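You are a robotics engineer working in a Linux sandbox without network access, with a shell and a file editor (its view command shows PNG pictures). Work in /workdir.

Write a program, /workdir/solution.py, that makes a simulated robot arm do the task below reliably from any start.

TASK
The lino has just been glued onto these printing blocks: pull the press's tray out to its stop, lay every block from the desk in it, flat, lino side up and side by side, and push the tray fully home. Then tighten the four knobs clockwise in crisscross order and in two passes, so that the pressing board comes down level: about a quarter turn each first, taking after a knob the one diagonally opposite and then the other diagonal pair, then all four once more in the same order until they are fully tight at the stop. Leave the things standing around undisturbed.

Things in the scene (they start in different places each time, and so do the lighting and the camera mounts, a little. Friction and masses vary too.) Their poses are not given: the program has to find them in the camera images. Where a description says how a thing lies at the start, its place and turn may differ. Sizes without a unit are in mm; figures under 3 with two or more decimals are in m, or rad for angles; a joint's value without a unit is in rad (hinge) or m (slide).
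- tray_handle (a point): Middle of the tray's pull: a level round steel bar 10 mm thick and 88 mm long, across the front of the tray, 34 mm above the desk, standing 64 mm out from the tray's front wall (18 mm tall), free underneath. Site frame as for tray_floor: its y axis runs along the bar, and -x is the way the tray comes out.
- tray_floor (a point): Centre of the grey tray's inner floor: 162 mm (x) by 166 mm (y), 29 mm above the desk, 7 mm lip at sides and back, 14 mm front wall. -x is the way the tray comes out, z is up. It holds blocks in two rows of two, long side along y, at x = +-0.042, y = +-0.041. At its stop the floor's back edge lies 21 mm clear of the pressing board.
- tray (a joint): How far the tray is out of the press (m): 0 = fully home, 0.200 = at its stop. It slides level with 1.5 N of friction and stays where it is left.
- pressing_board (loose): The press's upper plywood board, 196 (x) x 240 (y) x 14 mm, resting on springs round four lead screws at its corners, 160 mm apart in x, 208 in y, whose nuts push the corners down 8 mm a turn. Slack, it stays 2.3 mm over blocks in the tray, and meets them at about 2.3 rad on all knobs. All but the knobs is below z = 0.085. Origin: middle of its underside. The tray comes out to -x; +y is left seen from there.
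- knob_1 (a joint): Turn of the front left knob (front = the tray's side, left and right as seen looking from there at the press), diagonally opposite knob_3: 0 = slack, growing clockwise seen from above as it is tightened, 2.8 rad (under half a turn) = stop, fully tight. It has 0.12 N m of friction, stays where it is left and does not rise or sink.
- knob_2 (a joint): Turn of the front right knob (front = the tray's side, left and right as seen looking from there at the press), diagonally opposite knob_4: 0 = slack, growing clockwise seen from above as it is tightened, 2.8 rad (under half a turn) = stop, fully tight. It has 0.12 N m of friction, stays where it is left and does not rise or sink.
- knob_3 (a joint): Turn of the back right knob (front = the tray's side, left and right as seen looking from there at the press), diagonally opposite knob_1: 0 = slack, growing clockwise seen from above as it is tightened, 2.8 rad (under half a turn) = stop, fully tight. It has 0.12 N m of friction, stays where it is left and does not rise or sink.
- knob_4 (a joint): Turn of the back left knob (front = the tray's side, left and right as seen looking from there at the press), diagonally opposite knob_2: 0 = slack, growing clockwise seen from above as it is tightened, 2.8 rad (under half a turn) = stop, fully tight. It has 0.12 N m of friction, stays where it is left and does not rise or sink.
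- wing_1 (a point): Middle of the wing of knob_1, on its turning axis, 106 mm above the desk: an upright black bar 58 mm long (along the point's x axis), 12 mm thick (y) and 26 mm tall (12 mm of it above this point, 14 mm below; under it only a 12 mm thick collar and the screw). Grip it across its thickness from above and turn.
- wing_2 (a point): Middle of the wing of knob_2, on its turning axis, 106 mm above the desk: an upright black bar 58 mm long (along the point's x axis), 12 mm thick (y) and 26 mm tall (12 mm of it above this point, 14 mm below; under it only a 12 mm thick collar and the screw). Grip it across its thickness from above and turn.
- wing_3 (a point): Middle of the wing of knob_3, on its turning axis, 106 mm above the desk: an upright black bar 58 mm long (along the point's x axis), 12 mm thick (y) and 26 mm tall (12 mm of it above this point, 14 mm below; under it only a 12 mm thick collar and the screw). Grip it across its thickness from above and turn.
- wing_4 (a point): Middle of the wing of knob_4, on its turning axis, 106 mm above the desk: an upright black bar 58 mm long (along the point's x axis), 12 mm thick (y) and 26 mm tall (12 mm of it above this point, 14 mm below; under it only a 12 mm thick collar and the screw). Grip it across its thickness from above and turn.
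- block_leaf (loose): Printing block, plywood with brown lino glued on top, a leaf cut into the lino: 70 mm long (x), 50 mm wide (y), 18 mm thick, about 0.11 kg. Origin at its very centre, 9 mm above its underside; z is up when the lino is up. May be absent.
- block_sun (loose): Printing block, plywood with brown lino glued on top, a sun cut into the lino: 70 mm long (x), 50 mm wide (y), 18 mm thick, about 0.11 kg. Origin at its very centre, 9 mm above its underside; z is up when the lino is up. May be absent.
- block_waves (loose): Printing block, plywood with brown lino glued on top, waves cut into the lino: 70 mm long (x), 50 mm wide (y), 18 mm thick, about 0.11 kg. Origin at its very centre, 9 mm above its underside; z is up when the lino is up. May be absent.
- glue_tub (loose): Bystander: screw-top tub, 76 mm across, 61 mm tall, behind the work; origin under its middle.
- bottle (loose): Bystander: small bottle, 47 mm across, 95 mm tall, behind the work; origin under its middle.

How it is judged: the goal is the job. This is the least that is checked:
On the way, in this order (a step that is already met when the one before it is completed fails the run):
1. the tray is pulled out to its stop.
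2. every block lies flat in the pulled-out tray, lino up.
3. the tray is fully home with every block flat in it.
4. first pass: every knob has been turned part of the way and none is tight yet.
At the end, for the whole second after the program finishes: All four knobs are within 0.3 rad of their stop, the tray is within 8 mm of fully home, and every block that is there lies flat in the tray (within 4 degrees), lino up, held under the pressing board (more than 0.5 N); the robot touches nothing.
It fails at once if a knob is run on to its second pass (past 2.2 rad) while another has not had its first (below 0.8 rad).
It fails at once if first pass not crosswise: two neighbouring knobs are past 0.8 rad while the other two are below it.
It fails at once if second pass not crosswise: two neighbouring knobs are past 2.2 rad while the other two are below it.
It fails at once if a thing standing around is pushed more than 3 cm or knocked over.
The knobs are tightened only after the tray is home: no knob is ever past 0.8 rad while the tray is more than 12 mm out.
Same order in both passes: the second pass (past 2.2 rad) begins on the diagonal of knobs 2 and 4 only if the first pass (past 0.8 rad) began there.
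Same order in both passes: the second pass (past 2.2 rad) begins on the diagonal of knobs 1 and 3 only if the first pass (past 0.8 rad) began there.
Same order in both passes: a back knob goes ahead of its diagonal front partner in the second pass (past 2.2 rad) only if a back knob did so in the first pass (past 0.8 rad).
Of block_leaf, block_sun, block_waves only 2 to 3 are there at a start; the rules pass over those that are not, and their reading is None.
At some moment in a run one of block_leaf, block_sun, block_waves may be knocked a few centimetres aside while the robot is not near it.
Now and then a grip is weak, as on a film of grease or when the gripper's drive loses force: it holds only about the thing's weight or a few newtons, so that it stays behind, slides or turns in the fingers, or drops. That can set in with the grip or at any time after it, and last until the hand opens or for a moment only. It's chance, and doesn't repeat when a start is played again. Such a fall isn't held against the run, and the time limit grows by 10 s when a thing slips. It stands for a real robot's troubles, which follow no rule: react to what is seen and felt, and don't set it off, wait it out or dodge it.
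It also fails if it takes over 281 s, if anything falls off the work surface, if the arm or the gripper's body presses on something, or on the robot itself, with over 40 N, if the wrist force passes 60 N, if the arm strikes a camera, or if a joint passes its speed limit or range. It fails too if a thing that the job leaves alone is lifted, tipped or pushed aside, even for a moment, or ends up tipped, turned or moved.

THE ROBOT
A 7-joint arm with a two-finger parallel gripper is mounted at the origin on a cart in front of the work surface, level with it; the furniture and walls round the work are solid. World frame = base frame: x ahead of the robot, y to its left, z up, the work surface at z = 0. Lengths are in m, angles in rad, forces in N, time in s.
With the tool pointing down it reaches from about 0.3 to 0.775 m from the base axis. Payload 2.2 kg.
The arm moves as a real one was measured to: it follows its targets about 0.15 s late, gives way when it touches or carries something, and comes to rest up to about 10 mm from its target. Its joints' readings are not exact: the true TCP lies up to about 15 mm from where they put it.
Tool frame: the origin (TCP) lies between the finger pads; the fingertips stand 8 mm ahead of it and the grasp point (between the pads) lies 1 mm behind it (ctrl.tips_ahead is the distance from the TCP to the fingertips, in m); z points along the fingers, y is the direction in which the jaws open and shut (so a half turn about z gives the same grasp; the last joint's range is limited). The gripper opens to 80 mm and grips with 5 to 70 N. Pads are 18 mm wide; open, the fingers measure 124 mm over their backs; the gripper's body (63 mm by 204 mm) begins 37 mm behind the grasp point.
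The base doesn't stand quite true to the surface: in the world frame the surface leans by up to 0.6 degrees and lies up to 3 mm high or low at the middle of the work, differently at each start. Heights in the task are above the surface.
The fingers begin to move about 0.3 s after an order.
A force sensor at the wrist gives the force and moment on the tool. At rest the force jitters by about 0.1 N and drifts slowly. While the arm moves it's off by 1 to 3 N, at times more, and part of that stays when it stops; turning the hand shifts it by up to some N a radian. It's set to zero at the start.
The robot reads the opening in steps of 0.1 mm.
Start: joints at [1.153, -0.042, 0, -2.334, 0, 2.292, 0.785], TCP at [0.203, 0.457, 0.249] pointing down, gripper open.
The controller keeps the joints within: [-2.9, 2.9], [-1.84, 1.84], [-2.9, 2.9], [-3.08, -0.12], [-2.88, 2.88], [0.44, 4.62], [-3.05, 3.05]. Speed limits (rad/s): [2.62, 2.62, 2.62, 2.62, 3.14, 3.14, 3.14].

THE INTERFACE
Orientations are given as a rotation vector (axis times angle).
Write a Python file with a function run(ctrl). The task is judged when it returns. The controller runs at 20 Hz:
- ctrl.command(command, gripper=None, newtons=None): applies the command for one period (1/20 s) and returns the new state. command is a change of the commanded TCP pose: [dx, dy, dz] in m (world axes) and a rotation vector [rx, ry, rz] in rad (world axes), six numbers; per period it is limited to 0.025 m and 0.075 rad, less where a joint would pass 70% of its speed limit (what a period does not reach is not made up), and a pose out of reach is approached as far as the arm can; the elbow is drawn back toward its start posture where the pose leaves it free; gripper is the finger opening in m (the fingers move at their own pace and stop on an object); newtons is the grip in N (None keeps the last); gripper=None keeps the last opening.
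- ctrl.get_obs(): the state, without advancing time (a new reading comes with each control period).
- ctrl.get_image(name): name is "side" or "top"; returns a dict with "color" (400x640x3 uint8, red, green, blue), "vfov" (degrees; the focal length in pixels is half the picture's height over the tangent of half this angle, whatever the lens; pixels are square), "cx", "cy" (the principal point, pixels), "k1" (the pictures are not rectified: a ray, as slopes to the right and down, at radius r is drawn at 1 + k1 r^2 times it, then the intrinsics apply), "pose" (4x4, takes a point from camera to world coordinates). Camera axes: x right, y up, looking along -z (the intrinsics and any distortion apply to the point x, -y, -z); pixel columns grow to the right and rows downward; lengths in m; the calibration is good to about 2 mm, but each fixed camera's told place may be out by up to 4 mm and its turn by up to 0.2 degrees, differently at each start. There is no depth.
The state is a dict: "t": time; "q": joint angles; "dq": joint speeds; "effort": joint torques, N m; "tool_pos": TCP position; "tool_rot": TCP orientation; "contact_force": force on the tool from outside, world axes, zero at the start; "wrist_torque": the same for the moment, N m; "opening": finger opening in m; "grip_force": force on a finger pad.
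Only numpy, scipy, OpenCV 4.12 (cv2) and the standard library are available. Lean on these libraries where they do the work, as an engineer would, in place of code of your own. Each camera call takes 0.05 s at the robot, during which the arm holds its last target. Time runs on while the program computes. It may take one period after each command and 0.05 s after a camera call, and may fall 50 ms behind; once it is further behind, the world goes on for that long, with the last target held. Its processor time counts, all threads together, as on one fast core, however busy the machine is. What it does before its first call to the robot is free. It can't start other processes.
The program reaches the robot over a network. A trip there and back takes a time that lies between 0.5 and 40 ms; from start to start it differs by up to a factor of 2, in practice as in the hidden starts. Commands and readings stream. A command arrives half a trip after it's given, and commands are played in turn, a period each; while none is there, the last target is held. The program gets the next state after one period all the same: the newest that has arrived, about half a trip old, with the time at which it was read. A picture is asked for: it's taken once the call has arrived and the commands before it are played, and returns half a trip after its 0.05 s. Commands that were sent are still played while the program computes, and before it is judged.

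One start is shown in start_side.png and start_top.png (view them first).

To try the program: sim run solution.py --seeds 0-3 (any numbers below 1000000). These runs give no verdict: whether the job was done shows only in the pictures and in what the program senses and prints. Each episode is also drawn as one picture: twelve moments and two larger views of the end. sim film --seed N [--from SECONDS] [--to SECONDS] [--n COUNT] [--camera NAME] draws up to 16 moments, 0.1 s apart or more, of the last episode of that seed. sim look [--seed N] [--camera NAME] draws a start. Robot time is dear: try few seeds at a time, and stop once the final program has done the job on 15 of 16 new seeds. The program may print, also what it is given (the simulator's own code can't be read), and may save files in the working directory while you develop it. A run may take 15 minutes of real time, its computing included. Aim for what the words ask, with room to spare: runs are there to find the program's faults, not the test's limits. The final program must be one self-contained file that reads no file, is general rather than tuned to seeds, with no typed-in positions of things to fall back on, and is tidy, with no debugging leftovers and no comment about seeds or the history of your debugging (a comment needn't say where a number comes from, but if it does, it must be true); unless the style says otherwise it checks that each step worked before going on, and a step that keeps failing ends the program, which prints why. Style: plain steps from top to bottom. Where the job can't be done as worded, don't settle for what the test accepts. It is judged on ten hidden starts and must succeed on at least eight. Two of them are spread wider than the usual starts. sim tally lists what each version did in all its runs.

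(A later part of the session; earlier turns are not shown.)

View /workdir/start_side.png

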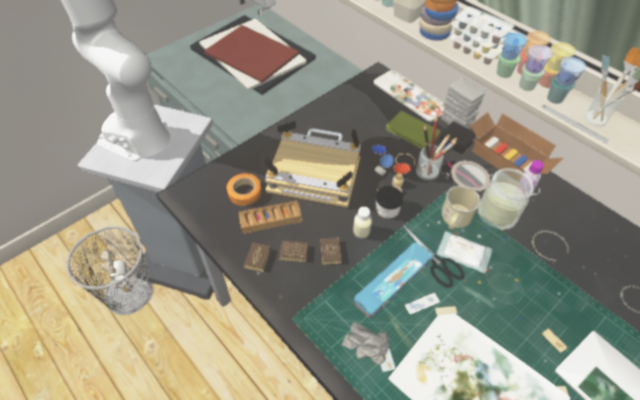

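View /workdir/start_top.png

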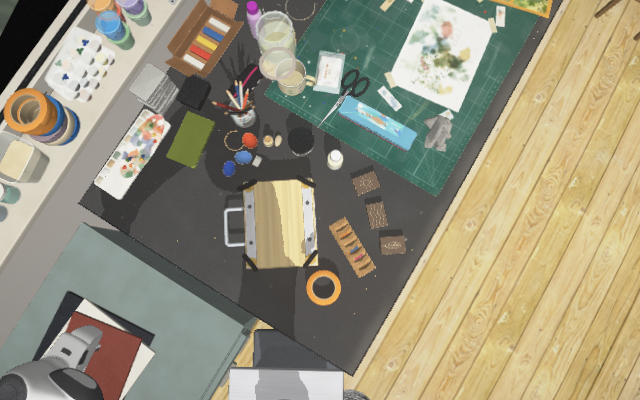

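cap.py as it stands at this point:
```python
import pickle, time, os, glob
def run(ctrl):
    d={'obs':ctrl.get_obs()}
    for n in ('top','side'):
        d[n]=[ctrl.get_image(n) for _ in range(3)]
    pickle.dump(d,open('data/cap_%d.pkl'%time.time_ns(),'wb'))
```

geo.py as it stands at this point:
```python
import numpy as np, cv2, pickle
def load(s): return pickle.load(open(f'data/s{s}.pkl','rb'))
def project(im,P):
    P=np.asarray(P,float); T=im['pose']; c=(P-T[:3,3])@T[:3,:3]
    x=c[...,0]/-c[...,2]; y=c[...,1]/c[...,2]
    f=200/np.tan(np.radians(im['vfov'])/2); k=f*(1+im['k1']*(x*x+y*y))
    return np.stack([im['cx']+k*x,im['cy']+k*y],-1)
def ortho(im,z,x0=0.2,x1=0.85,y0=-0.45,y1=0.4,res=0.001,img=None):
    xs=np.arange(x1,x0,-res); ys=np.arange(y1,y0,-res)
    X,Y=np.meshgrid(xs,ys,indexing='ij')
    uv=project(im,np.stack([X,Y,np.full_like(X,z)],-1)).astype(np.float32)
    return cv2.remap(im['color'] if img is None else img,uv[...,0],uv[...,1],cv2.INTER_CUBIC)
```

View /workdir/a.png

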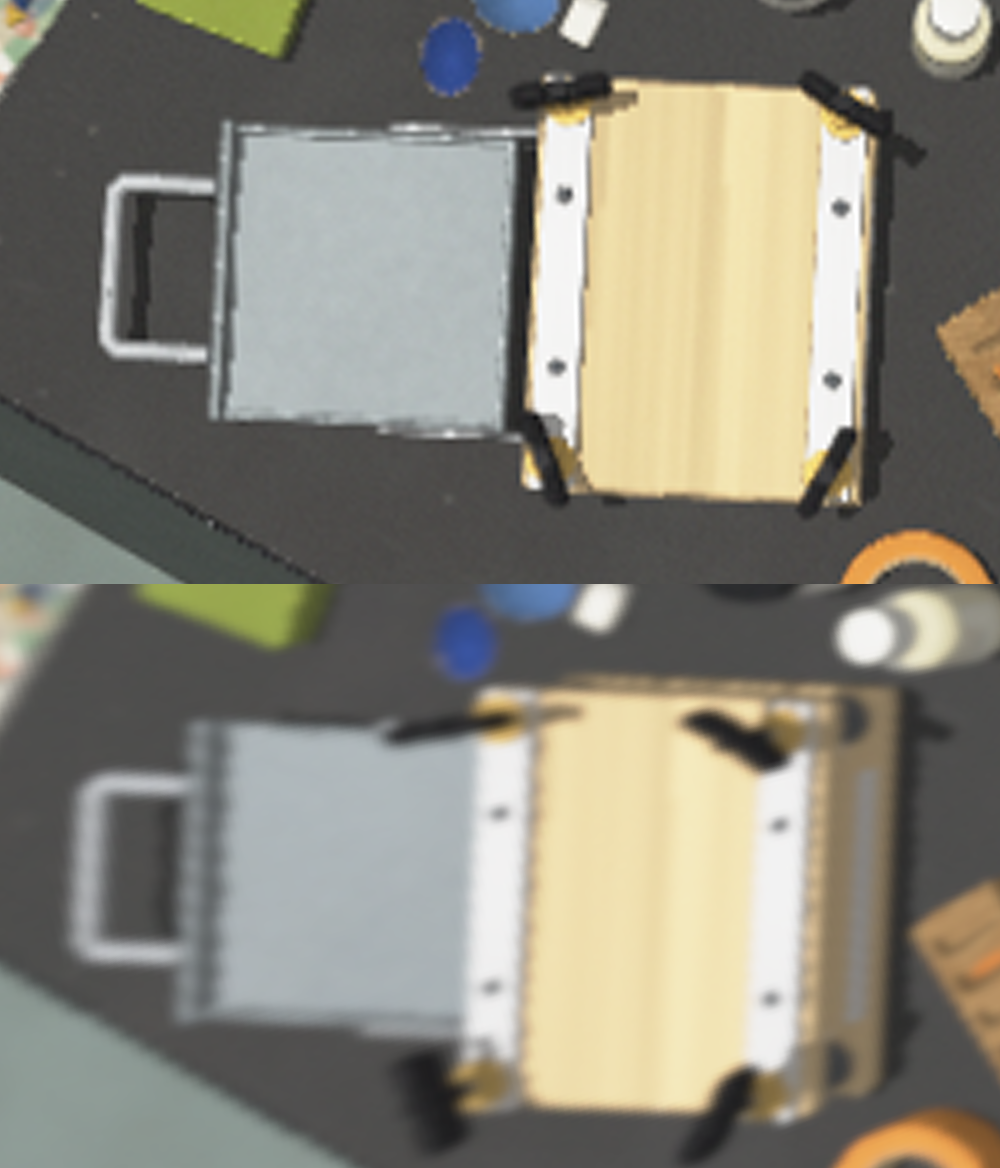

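```bash
cd /workdir; sed -i 's/range(3)/range(1)/' cap.py; for s in $(seq 24 63); do sim run cap.py --seeds $s >/dev/null; mv data/cap_1*.pkl data/s$s.pkl; done
cat > p1.py <<'E'
"""Load the printing blocks into the press and tighten its four knobs crosswise.

The top camera finds the things; touch ties its view to the arm's own readings.
Units are m, rad, N and s. A "pose" of the hand is [x, y, z, tilt_x, tilt_y, yaw].
"""
from collections import deque, namedtuple

import cv2
import numpy as np
from scipy import ndimage, optimize
from scipy.spatial.transform import Rotation

# The press, in its own frame: origin under the board's middle, the tray comes out to -x.
BOARD_HALF = np.array([0.098, 0.120])
BOARD_TOP = 0.063
SCREW_TOP = 0.069
SCREWS = np.array([[-0.08, 0.05], [-0.08, -0.05], [0.08, -0.05], [0.08, 0.05]])
KNOBS = {1: (-0.08, 0.104), 2: (-0.08, -0.104), 3: (0.08, -0.104), 4: (0.08, 0.104)}
WING_Z, WING_TOP, WING_RADIUS, WING_THICKNESS = 0.106, 0.118, 0.030, 0.012
TRAY_TRAVEL = 0.200
FLOOR_HALF = np.array([0.081, 0.083])
FLOOR_Z = 0.029
BAR_X, BAR_Z, BAR_THICKNESS = -0.152, 0.034, 0.010    # the pull, with the tray home
BAR_ARM_Y = 0.050                                     # the two arms that carry the pull

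BLOCK_HALF = np.array([0.035, 0.025])
BLOCK_HEIGHT = 0.018

# The gripper; x runs across the pads, y along the jaws' travel.
BODY_HALF = np.array([0.0315, 0.102])
BODY_ABOVE_TIPS = 0.046
PAD_HALF = 0.009
FINGER_THICKNESS = 0.013
FULL_OPENING = 0.080

# The map of the arm's reach on which pictures are searched.
CELL = 0.002
MAP = np.stack(np.meshgrid(np.arange(0.2, 0.9, CELL), np.arange(-0.6, 0.6, CELL), indexing="ij"), -1)
RANGE = np.linalg.norm(MAP, axis=-1)


class Failure(Exception):
    """A step that could not be done."""


class Frame(namedtuple("Frame", "xy angle z", defaults=[0.0])):
    """A place and turn on the desk; z is the height of what the thing lies on."""

    def axis(self, i):
        return turned(np.eye(2)[i], self.angle)

    def world(self, points):
        return self.xy + turned(points, self.angle)

    def local(self, points):
        return turned(points - self.xy, -self.angle)

    def covers(self, points, half):
        return (np.abs(self.local(points)) <= half).all(-1)


def turned(points, angle):
    c, s = np.cos(angle), np.sin(angle)
    return np.asarray(points, float) @ np.array([[c, s], [-s, c]])


def patch(half_x, half_y, step=CELL):
    """Points filling a rectangle round the origin."""
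    xs, ys = (np.linspace(-h, h, round(2 * h / step) + 1) for h in (half_x, half_y))
    return np.stack(np.meshgrid(xs, ys, indexing="ij"), -1).reshape(-1, 2)


def circle(radius, count=12):
    angles = np.linspace(0, 2 * np.pi, count, endpoint=False)
    return radius * np.stack([np.cos(angles), np.sin(angles)], -1)


def off_parallel(angle):
    """The angle folded into +-90 degrees."""
    return (angle + np.pi / 2) % np.pi - np.pi / 2


# ---------------------------------------------------------------- seeing

class Picture:
    """A camera picture that is read at points of the world."""

    def __init__(self, shot):
        self.shot = shot
        self.colour = shot["color"].astype(np.float32)
        self.grey = self.colour.mean(-1)

    def read(self, layer, xy, z):
        shot, pose = self.shot, self.shot["pose"]
        ray = (xy - pose[:2, 3]) @ pose[:2, :3] + (z - pose[2, 3]) * pose[2, :3]
        right, down = -ray[..., 0] / ray[..., 2], ray[..., 1] / ray[..., 2]
        focal = len(layer) / 2 / np.tan(np.radians(shot["vfov"]) / 2)
        scale = focal * (1 + shot["k1"] * (right ** 2 + down ** 2))
        pixels = [shot["cy"] + scale * down, shot["cx"] + scale * right]
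        return ndimage.map_coordinates(layer, pixels, order=1, mode="nearest")


def around(layer, points):
    """For each map cell, the mean of a layer over the given offsets from it."""
    cells = np.round(points / CELL).astype(int)
    size = np.abs(cells).max()
    kernel = np.zeros((2 * size + 1,) * 2, np.float32)
    kernel[tuple((cells + size).T)] = 1
    return cv2.filter2D(layer.astype(np.float32), -1, kernel / kernel.sum())


def peak(score):
    return np.unravel_index(np.argmax(score), score.shape)


def find_press(top):
    """Match the pale board with its pull, then fit the four dark screw heads on it."""
    grey = top.read(top.grey, MAP, SCREW_TOP)
    pale = grey > 1.5 * np.median(grey[(RANGE > 0.4) & (RANGE < 0.75)])
    dots = cv2.morphologyEx(top.grey, cv2.MORPH_BLACKHAT, np.ones((7, 7), np.uint8))
    solid = ndimage.binary_opening(ndimage.binary_closing(pale, np.ones((5, 5))), np.ones((15, 15)))
    labels, count = ndimage.label(solid)
    window = patch(0.007, 0.007, 0.001)
    for label in range(1, count + 1):
        centre, sides, degrees = cv2.minAreaRect(MAP[labels == label].astype(np.float32))
        if np.abs(np.sort(sides) - 2 * BOARD_HALF).max() > 0.04:
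            continue
        heads = Frame(np.array(centre), np.radians(degrees + 90 * (sides[0] > sides[1])))
        found = heads.world(SCREWS)
        for _ in range(4):
            weight = top.read(dots, found[:, None] + window, SCREW_TOP)
            weight = np.maximum(weight - 0.3 * weight.max(1, keepdims=True), 1e-6)
            found = found + weight @ window / weight.sum(1, keepdims=True)
        angle = np.angle(np.vdot(SCREWS @ [1, 1j], (found - found.mean(0)) @ [1, 1j]))
        both_ways = [Frame(found.mean(0), angle + half) for half in (0, np.pi)]
        if np.abs(both_ways[0].world(SCREWS) - found).max() < 0.002:
            press = max(both_ways, key=lambda frame: match_pull(top, frame)[1])
            return press._replace(angle=np.angle(np.exp(1j * press.angle)))
    raise Failure("the press is not to be seen")


def match_pull(top, press):
    """How far the tray is out, by its bright U-shaped pull, and the pull's contrast."""
    outs = np.arange(-0.01, TRAY_TRAVEL + 0.015, 0.0005)
    shifts = np.stack([BAR_X - outs, 0 * outs], -1)[:, None]

    def ridge(points, across):
        middle, *sides = (top.read(top.grey, press.world(shifts + points + k * np.array(across)), BAR_Z)
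                          for k in (0, -1, 1))
        return np.log(middle / np.maximum(np.maximum(*sides), 1) + 1e-3).mean(1)

    bar = ridge(patch(0.002, 0.034), (0.010, 0))
    arms = [ridge(patch(0.008, 0.002) + (0.022, side * BAR_ARM_Y), (0, 0.010)) for side in (-1, 1)]
    score = ndimage.gaussian_filter1d(bar + np.minimum(*arms), 3)
    return outs[score.argmax()], score.max()


def find_wing(top, side, press, knob):
    """The heading of a knob's black wing: the darkest bar on its axis in both pictures."""
    headings = np.radians(np.arange(0, 180, 1.5))
    bars = press.world(KNOBS[knob]) + np.array([turned(patch(0.026, 0.004), h) for h in headings])
    light = sum(weight * np.log(picture.read(picture.grey, bars, z) + 5).mean(1)
                for picture, weight in ((top, 1.0), (side, 0.5)) for z in (WING_Z - 0.006, WING_Z + 0.008))
    return headings[ndimage.gaussian_filter1d(light, 2, mode="wrap").argmin()]


def find_bystanders(top, side):
    """The bottle and the tub, each as (place, radius, height)."""
    def seen(picture, z, points):
        return around(np.log(picture.read(picture.grey, MAP, z) + 5), points)

    disc = np.vstack([circle(0.004), circle(0.010)])
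    cap = np.minimum(seen(top, 0.095, disc), seen(side, 0.095, disc))
    halo = np.vstack([circle(0.034, 24), circle(0.038, 24)])
    bottle = cap + seen(top, 0.065, circle(0.018)) + seen(side, 0.045, disc) - 2 * seen(top, 0.06, halo)

    lid = np.vstack([circle(r, 24) for r in (0.012, 0.022, 0.032)])
    towards = side.shot["pose"][:2, 3] - MAP.mean((0, 1))
    facing = np.array([turned(0.036 * towards / np.linalg.norm(towards), a) for a in np.linspace(-0.9, 0.9, 13)])
    wall = np.minimum(seen(side, 0.012, facing), seen(side, 0.032, facing))
    tub = wall - np.maximum(seen(top, 0.061, lid), seen(side, 0.061, lid)) - 0.5 * seen(side, -0.02, facing) + 0.5 * seen(side, 0.02, facing)
    return [(MAP[peak(bottle)], 0.024, 0.095), (MAP[peak(tub)], 0.038, 0.061)]


def lino_layer(top):
    """Near 1 where the picture has the lino's reddish brown, near 0 on desk, tray and wood."""
    red, green, blue = np.moveaxis(np.log(top.colour + 5), -1, 0)
    redness, yellowness = red - green, green - blue
    brown = np.clip((redness - 0.04) / 0.10, 0, 1) * np.clip((0.42 - redness) / 0.08, 0, 1)
    return brown * np.clip((1.2 * redness + 0.06 - yellowness) / 0.08, 0, 1) * np.clip((yellowness - 0.2 * redness) / 0.04, 0, 1)


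def block_outline(grow):
    """Points on the outline of a block's top, grown by a margin."""
    x, y = BLOCK_HALF + grow
    return np.vstack([patch(x, 0) + (0, s * y) for s in (-1, 1)] + [patch(0, y) + (s * x, 0) for s in (-1, 1)])


def find_blocks(top, press, tray):
    """Every block that lies lino up within reach: on the desk, in the tray or on the board."""
    lino = lino_layer(top)
    inside = np.vstack([block_outline(-0.003), block_outline(-0.006), block_outline(-0.010)])
    outside = block_outline(0.004)
    flat = top.read(lino, MAP, BLOCK_HEIGHT)
    angles = np.radians(np.arange(0, 180, 10))
    scores = np.array([around(flat, turned(inside, a)) - around(flat, turned(outside, a)) for a in angles])
    scores[:, (RANGE < 0.3) | (RANGE > 0.82)] = 0
    rim_in, rim_out = block_outline(-0.002), block_outline(0.002)
    eye = top.shot["pose"][:3, 3]
    blocks = []
    while scores.max() > 0.35:
        turn, *cell = peak(scores)
        spot = MAP[tuple(cell)]
        print(round(float(scores.max()),2),end=' ')
        scores[:, np.linalg.norm(MAP - spot, axis=-1) < 0.045] = 0
        for support, half, z in ((press, BOARD_HALF, BOARD_TOP), (tray, FLOOR_HALF + 0.005, FLOOR_Z), (None, None, 0.0)):
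            guess = spot + (eye[:2] - spot) * z / (eye[2] - BLOCK_HEIGHT)
            if support is None or support.covers(guess, half):
                break

        def misfit(p):
            frame = Frame(p[:2], p[2])
            return np.subtract(*(top.read(lino, frame.world(rim), z + BLOCK_HEIGHT).mean() for rim in (rim_out, rim_in)))

        start = np.r_[guess, angles[turn]]
        simplex = np.vstack([start, start + np.diag([0.002, 0.002, 0.06])])
        fit = optimize.minimize(misfit, start, method="Nelder-Mead",
                                options=dict(initial_simplex=simplex, xatol=5e-4, fatol=1e-3))
        blocks.append(Frame(fit.x[:2], fit.x[2], z))
    print('rest',round(float(scores.max()),2),end=' ')
    return blocks
E
cat > t2.py <<'E'
from p1 import *
import geo,time,sys
np.set_printoptions(suppress=True,precision=3)
T=[]
for s in range(64):
    d=geo.load(s); t0=time.process_time(); top=Picture(d['top'][0]); side=Picture(d['side'][0])
    press=find_press(top); out,c=match_pull(top,press); c2=match_pull(top,press._replace(angle=press.angle+np.pi))[1]
    w=[find_wing(top,side,press,k) for k in KNOBS]; by=find_bystanders(top,side); t1=time.process_time()
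    bl=find_blocks(top,press,Frame(press.world((-out,0)),press.angle))
    print('|',s,len(bl),'out %.1f %.2f %.2f'%(out*1e3,c,c2),(np.degrees(np.array(w)-press.angle)%180).round(),by[0][0],by[1][0],round(t1-t0,2),round(time.process_time()-t1,2))
    im=geo.ortho(d['top'][0],.018,.4,.85,-.45,.2,.0016); px=lambda p:np.round(np.stack([(.2-p[...,1]),(.85-p[...,0])],-1)/.0016).astype(np.int32)
    for b in bl: cv2.polylines(im,[px(b.world(BLOCK_HALF*[[1,1],[1,-1],[-1,-1],[-1,1]]))],True,(0,255,0))
    for p,r,h in by: cv2.polylines(im,[px(p+circle(r,24))],True,(255,0,0))
    cv2.putText(im,str(s),(5,270),0,.7,(255,255,0),2); T.append(im)
    if s==20: cv2.imwrite('l.png',cv2.resize((lino_layer(top)*255).astype(np.uint8),None,fx=2,fy=2))
for g in range(2): cv2.imwrite(f'm{g}.png',np.vstack([np.hstack(T[32*g+i:32*g+i+4]) for i in range(0,32,4)])[...,::-1])
E
python3 t2.py
```

View /workdir/m1.png

View /workdir/l.png

```text
0.87 0.83 0.72 rest 0.19 | 0 3 out 3.5 1.82 -0.02 [ 10. 114.  63. 151.] [ 0.728 -0.118] [ 0.776 -0.02 ] 0.33 0.31
0.8 0.71 0.65 rest 0.18 | 1 3 out 4.0 1.64 -0.01 [ 23. 123.  62. 156.] [ 0.744 -0.138] [ 0.792 -0.008] 0.29 0.32
0.86 0.84 0.72 rest 0.22 | 2 3 out 7.5 1.72 -0.02 [ 15. 120.  65. 161.] [ 0.706 -0.218] [ 0.78  -0.046] 0.3 0.3
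0.77 0.76 0.73 rest 0.19 | 3 3 out 15.0 1.66 -0.01 [ 24. 122.  57. 159.] [ 0.754 -0.148] [0.77  0.002] 0.3 0.32
0.83 0.66 rest 0.21 | 4 2 out 18.0 1.72 -0.01 [ 17. 111.  57. 159.] [ 0.75 -0.14] [0.482 0.162] 0.29 0.31
0.87 0.81 0.71 rest 0.21 | 5 3 out 1.5 1.72 -0.01 [  9. 117.  62. 161.] [ 0.728 -0.148] [0.472 0.164] 0.29 0.31
0.74 0.71 rest 0.18 | 6 2 out 14.5 1.67 -0.00 [ 27. 128.  51. 168.] [ 0.696 -0.23 ] [0.2   0.388] 0.29 0.3
0.83 0.83 0.71 rest 0.2 | 7 3 out 17.5 1.70 -0.02 [ 16. 124.  61. 163.] [ 0.76  -0.148] [0.464 0.184] 0.3 0.32
0.85 0.79 0.67 rest 0.22 | 8 3 out 3.0 1.83 -0.00 [ 19. 125.  62. 164.] [ 0.722 -0.152] [ 0.806 -0.026] 0.3 0.32
0.79 0.71 0.64 rest 0.2 | 9 3 out 1.0 1.85 0.03 [ 23. 119.  67. 164.] [ 0.764 -0.112] [0.466 0.142] 0.31 0.32
0.87 0.81 0.81 rest 0.21 | 10 3 out 9.0 1.45 -0.02 [ 10. 113.  61. 158.] [ 0.762 -0.124] [0.776 0.012] 0.33 0.32
0.93 0.89 0.79 rest 0.24 | 11 3 out 19.5 1.78 -0.03 [ 19. 122.  59. 152.] [ 0.714 -0.084] [ 0.796 -0.02 ] 0.31 0.31
0.65 0.61 0.55 rest 0.15 | 12 3 out 18.0 1.82 -0.01 [  9. 129.  56. 167.] [ 0.762 -0.108] [ 0.768 -0.022] 0.3 0.31
0.51 0.48 0.45 rest 0.12 | 13 3 out 19.0 1.71 -0.01 [  8. 125.  50. 167.] [ 0.754 -0.132] [ 0.75  -0.042] 0.3 0.32
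0.91 0.86 0.86 rest 0.23 | 14 3 out 9.0 1.74 0.01 [ 20. 115.  67. 155.] [ 0.76  -0.118] [ 0.768 -0.034] 0.29 0.3
0.59 0.55 rest 0.15 | 15 2 out 10.0 1.60 -0.01 [ 10. 115.  50. 158.] [ 0.724 -0.1  ] [ 0.798 -0.018] 0.29 0.3
0.75 0.69 0.56 rest 0.2 | 16 3 out 1.0 1.78 -0.05 [ 14. 125.  53. 164.] [ 0.742 -0.108] [ 0.79  -0.002] 0.29 0.31
0.69 0.69 rest 0.18 | 17 2 out 13.5 1.55 -0.01 [ 17. 116.  56. 152.] [ 0.744 -0.116] [ 0.756 -0.032] 0.29 0.29
0.82 0.77 0.72 rest 0.22 | 18 3 out 10.5 1.73 -0.01 [ 24. 123.  53. 150.] [ 0.698 -0.226] [0.784 0.006] 0.29 0.31
0.9 0.77 rest 0.21 | 19 2 out 7.0 1.61 -0.01 [ 12. 113.  57. 161.] [ 0.718 -0.1  ] [0.78  0.004] 0.29 0.3
0.8 0.63 0.52 rest 0.18 | 20 3 out 12.0 2.26 -0.03 [ 25. 118.  63. 163.] [ 0.72  -0.124] [ 0.794 -0.034] 0.29 0.31
0.86 0.8 0.72 rest 0.21 | 21 3 out 19.5 1.40 -0.01 [ 18. 126.  54. 150.] [ 0.73  -0.126] [0.474 0.166] 0.29 0.32
0.94 0.91 rest 0.21 | 22 2 out 1.5 1.88 0.01 [ 18. 118.  67. 159.] [ 0.72  -0.138] [0.448 0.14 ] 0.31 0.31
0.9 0.88 rest 0.23 | 23 2 out 4.0 1.74 -0.03 [ 20. 124.  61. 149.] [ 0.758 -0.128] [ 0.78  -0.024] 0.32 0.31
0.91 0.9 0.81 rest 0.21 | 24 3 out 16.0 1.85 -0.01 [ 14. 117.  59. 149.] [ 0.736 -0.116] [ 0.78  -0.012] 0.38 0.33
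0.78 0.7 rest 0.21 | 25 2 out 2.5 1.56 -0.01 [ 28. 115.  52. 161.] [ 0.754 -0.098] [ 0.772 -0.008] 0.32 0.32
0.75 0.64 rest 0.2 | 26 2 out 11.0 1.60 0.00 [ 24. 120.  60. 150.] [ 0.706 -0.146] [ 0.794 -0.032] 0.31 0.31
0.8 0.78 0.65 rest 0.18 | 27 3 out 6.0 1.81 -0.01 [ 10. 123.  64. 151.] [ 0.766 -0.13 ] [ 0.798 -0.022] 0.31 0.33
0.69 0.69 0.66 rest 0.15 | 28 3 out 16.0 1.85 -0.02 [ 17. 115.  59. 151.] [ 0.788 -0.088] [ 0.716 -0.152] 0.31 0.33
0.87 0.87 rest 0.22 | 29 2 out -0.5 1.94 -0.02 [ 26. 114.  57. 147.] [ 0.74  -0.146] [0.444 0.168] 0.32 0.32
0.89 0.87 0.78 rest 0.2 | 30 3 out 6.0 1.79 -0.05 [ 21. 125.  56. 149.] [ 0.74  -0.128] [ 0.76  -0.038] 0.31 0.33
0.42 0.39 0.38 rest 0.12 | 31 3 out 5.5 1.80 0.02 [ 25. 125.  56. 163.] [ 0.778 -0.102] [ 0.772 -0.01 ] 0.32 0.33
0.75 0.74 rest 0.19 | 32 2 out 18.0 1.73 -0.02 [ 19. 123.  57. 157.] [ 0.746 -0.106] [ 0.742 -0.02 ] 0.31 0.33
0.86 0.73 rest 0.2 | 33 2 out 0.5 1.84 -0.02 [ 25. 127.  54. 159.] [ 0.73  -0.188] [ 0.77  -0.038] 0.31 0.32
0.79 0.76 0.57 rest 0.17 | 34 3 out 10.0 1.47 -0.01 [ 13. 114.  55. 153.] [ 0.75 -0.13] [ 0.786 -0.028] 0.33 0.34
0.74 0.57 0.54 rest 0.22 | 35 3 out 18.0 1.45 -0.01 [ 10. 114.  63. 151.] [ 0.72  -0.214] [ 0.774 -0.024] 0.33 0.35
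0.83 0.7 0.65 rest 0.19 | 36 3 out 5.5 1.71 -0.01 [ 27. 123.  60. 156.] [ 0.724 -0.136] [0.2   0.378] 0.31 0.33
0.73 0.73 rest 0.19 | 37 2 out 4.0 1.66 -0.01 [ 27. 113.  53. 164.] [ 0.734 -0.166] [0.464 0.15 ] 0.32 0.32
0.85 0.84 0.68 rest 0.21 | 38 3 out 8.5 1.63 0.13 [ 18. 127.  66. 154.] [ 0.75  -0.098] [0.466 0.134] 0.32 0.33
0.9 0.8 rest 0.21 | 39 2 out 20.0 1.83 -0.01 [ 17. 116.  54. 164.] [ 0.746 -0.134] [0.49 0.19] 0.31 0.33
0.68 0.67 0.59 rest 0.21 | 40 3 out 12.0 1.63 -0.00 [ 25. 128.  67. 154.] [ 0.75  -0.106] [0.2   0.386] 0.32 0.34
0.82 0.8 rest 0.29 | 41 2 out 7.0 1.68 -0.00 [ 17. 117.  50. 164.] [ 0.744 -0.11 ] [0.472 0.16 ] 0.32 0.32
0.61 0.58 0.47 rest 0.15 | 42 3 out 4.0 1.50 0.00 [ 24. 129.  51. 158.] [ 0.73  -0.112] [0.474 0.158] 0.32 0.34
0.81 0.8 0.66 rest 0.22 | 43 3 out 9.0 1.66 -0.01 [ 21. 111.  49. 163.] [ 0.736 -0.166] [ 0.768 -0.052] 0.33 0.34
0.95 0.92 rest 0.22 | 44 2 out 12.0 1.74 0.02 [ 17. 112.  61. 148.] [ 0.68  -0.274] [ 0.758 -0.058] 0.3 0.3
0.81 0.77 rest 0.22 | 45 2 out 9.5 1.55 0.01 [ 18. 119.  51. 150.] [ 0.734 -0.154] [ 0.77  -0.024] 0.32 0.33
0.85 0.7 rest 0.2 | 46 2 out 9.0 1.87 -0.01 [ 15. 112.  58. 153.] [ 0.77 -0.1 ] [0.494 0.174] 0.33 0.34
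0.85 0.82 0.81 rest 0.2 | 47 3 out 9.0 1.82 -0.01 [ 27. 112.  58. 154.] [ 0.76  -0.134] [ 0.782 -0.04 ] 0.32 0.34
0.85 0.79 0.75 rest 0.22 | 48 3 out 15.0 1.84 -0.01 [ 25. 128.  67. 158.] [ 0.75  -0.132] [ 0.77  -0.044] 0.33 0.34
0.74 0.7 0.57 rest 0.19 | 49 3 out 11.5 1.64 -0.00 [ 27. 113.  56. 161.] [ 0.736 -0.164] [0.452 0.16 ] 0.32 0.33
0.88 0.88 rest 0.2 | 50 2 out 9.5 1.86 0.00 [ 24. 111.  60. 162.] [ 0.724 -0.12 ] [ 0.772 -0.004] 0.33 0.33
0.84 0.82 rest 0.24 | 51 2 out 8.5 1.77 -0.01 [ 19. 112.  52. 166.] [ 0.75  -0.128] [ 0.762 -0.044] 0.33 0.33
0.9 0.84 rest 0.2 | 52 2 out 5.5 1.79 0.00 [ 15. 112.  60. 163.] [ 0.712 -0.158] [ 0.792 -0.014] 0.35 0.33
0.91 0.89 rest 0.2 | 53 2 out 20.0 1.81 0.02 [ 13. 123.  61. 157.] [ 0.724 -0.1  ] [ 0.8  -0.01] 0.32 0.31
0.79 0.67 rest 0.2 | 54 2 out 19.5 1.56 0.00 [  6. 120.  53. 165.] [ 0.734 -0.134] [0.472 0.19 ] 0.32 0.34
0.77 0.75 rest 0.19 | 55 2 out 1.5 1.81 -0.01 [ 26. 116.  62. 164.] [ 0.774 -0.092] [0.772 0.   ] 0.33 0.32
0.88 0.76 rest 0.21 | 56 2 out 9.5 1.75 0.01 [ 23. 122.  55. 158.] [ 0.762 -0.124] [ 0.796 -0.014] 0.3 0.31
0.68 0.62 rest 0.17 | 57 2 out 16.0 1.77 -0.01 [ 15. 131.  53. 159.] [ 0.778 -0.104] [ 0.77  -0.008] 0.32 0.31
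0.8 0.63 rest 0.17 | 58 2 out 10.0 1.49 0.01 [ 13. 120.  63. 150.] [ 0.766 -0.104] [ 0.778 -0.016] 0.3 0.32
0.84 0.7 rest 0.19 | 59 2 out 5.0 1.65 -0.01 [ 29. 116.  50. 155.] [ 0.708 -0.132] [ 0.776 -0.02 ] 0.31 0.31
0.88 0.79 0.73 rest 0.2 | 60 3 out 9.0 1.43 -0.01 [ 25. 116.  68. 154.] [ 0.744 -0.162] [ 0.768 -0.05 ] 0.32 0.32
0.64 0.57 rest 0.16 | 61 2 out 4.0 1.83 0.00 [ 14. 117.  56. 156.] [ 0.62  -0.116] [0.768 0.002] 0.31 0.32
0.89 0.85 0.79 rest 0.21 | 62 3 out 16.0 1.87 -0.02 [ 24. 114.  66. 165.] [ 0.752 -0.132] [0.77  0.008] 0.32 0.33
0.78 0.77 rest 0.18 | 63 2 out 11.0 1.53 0.02 [ 16. 115.  58. 152.] [ 0.728 -0.12 ] [ 0.774 -0.018] 0.31 0.32
```

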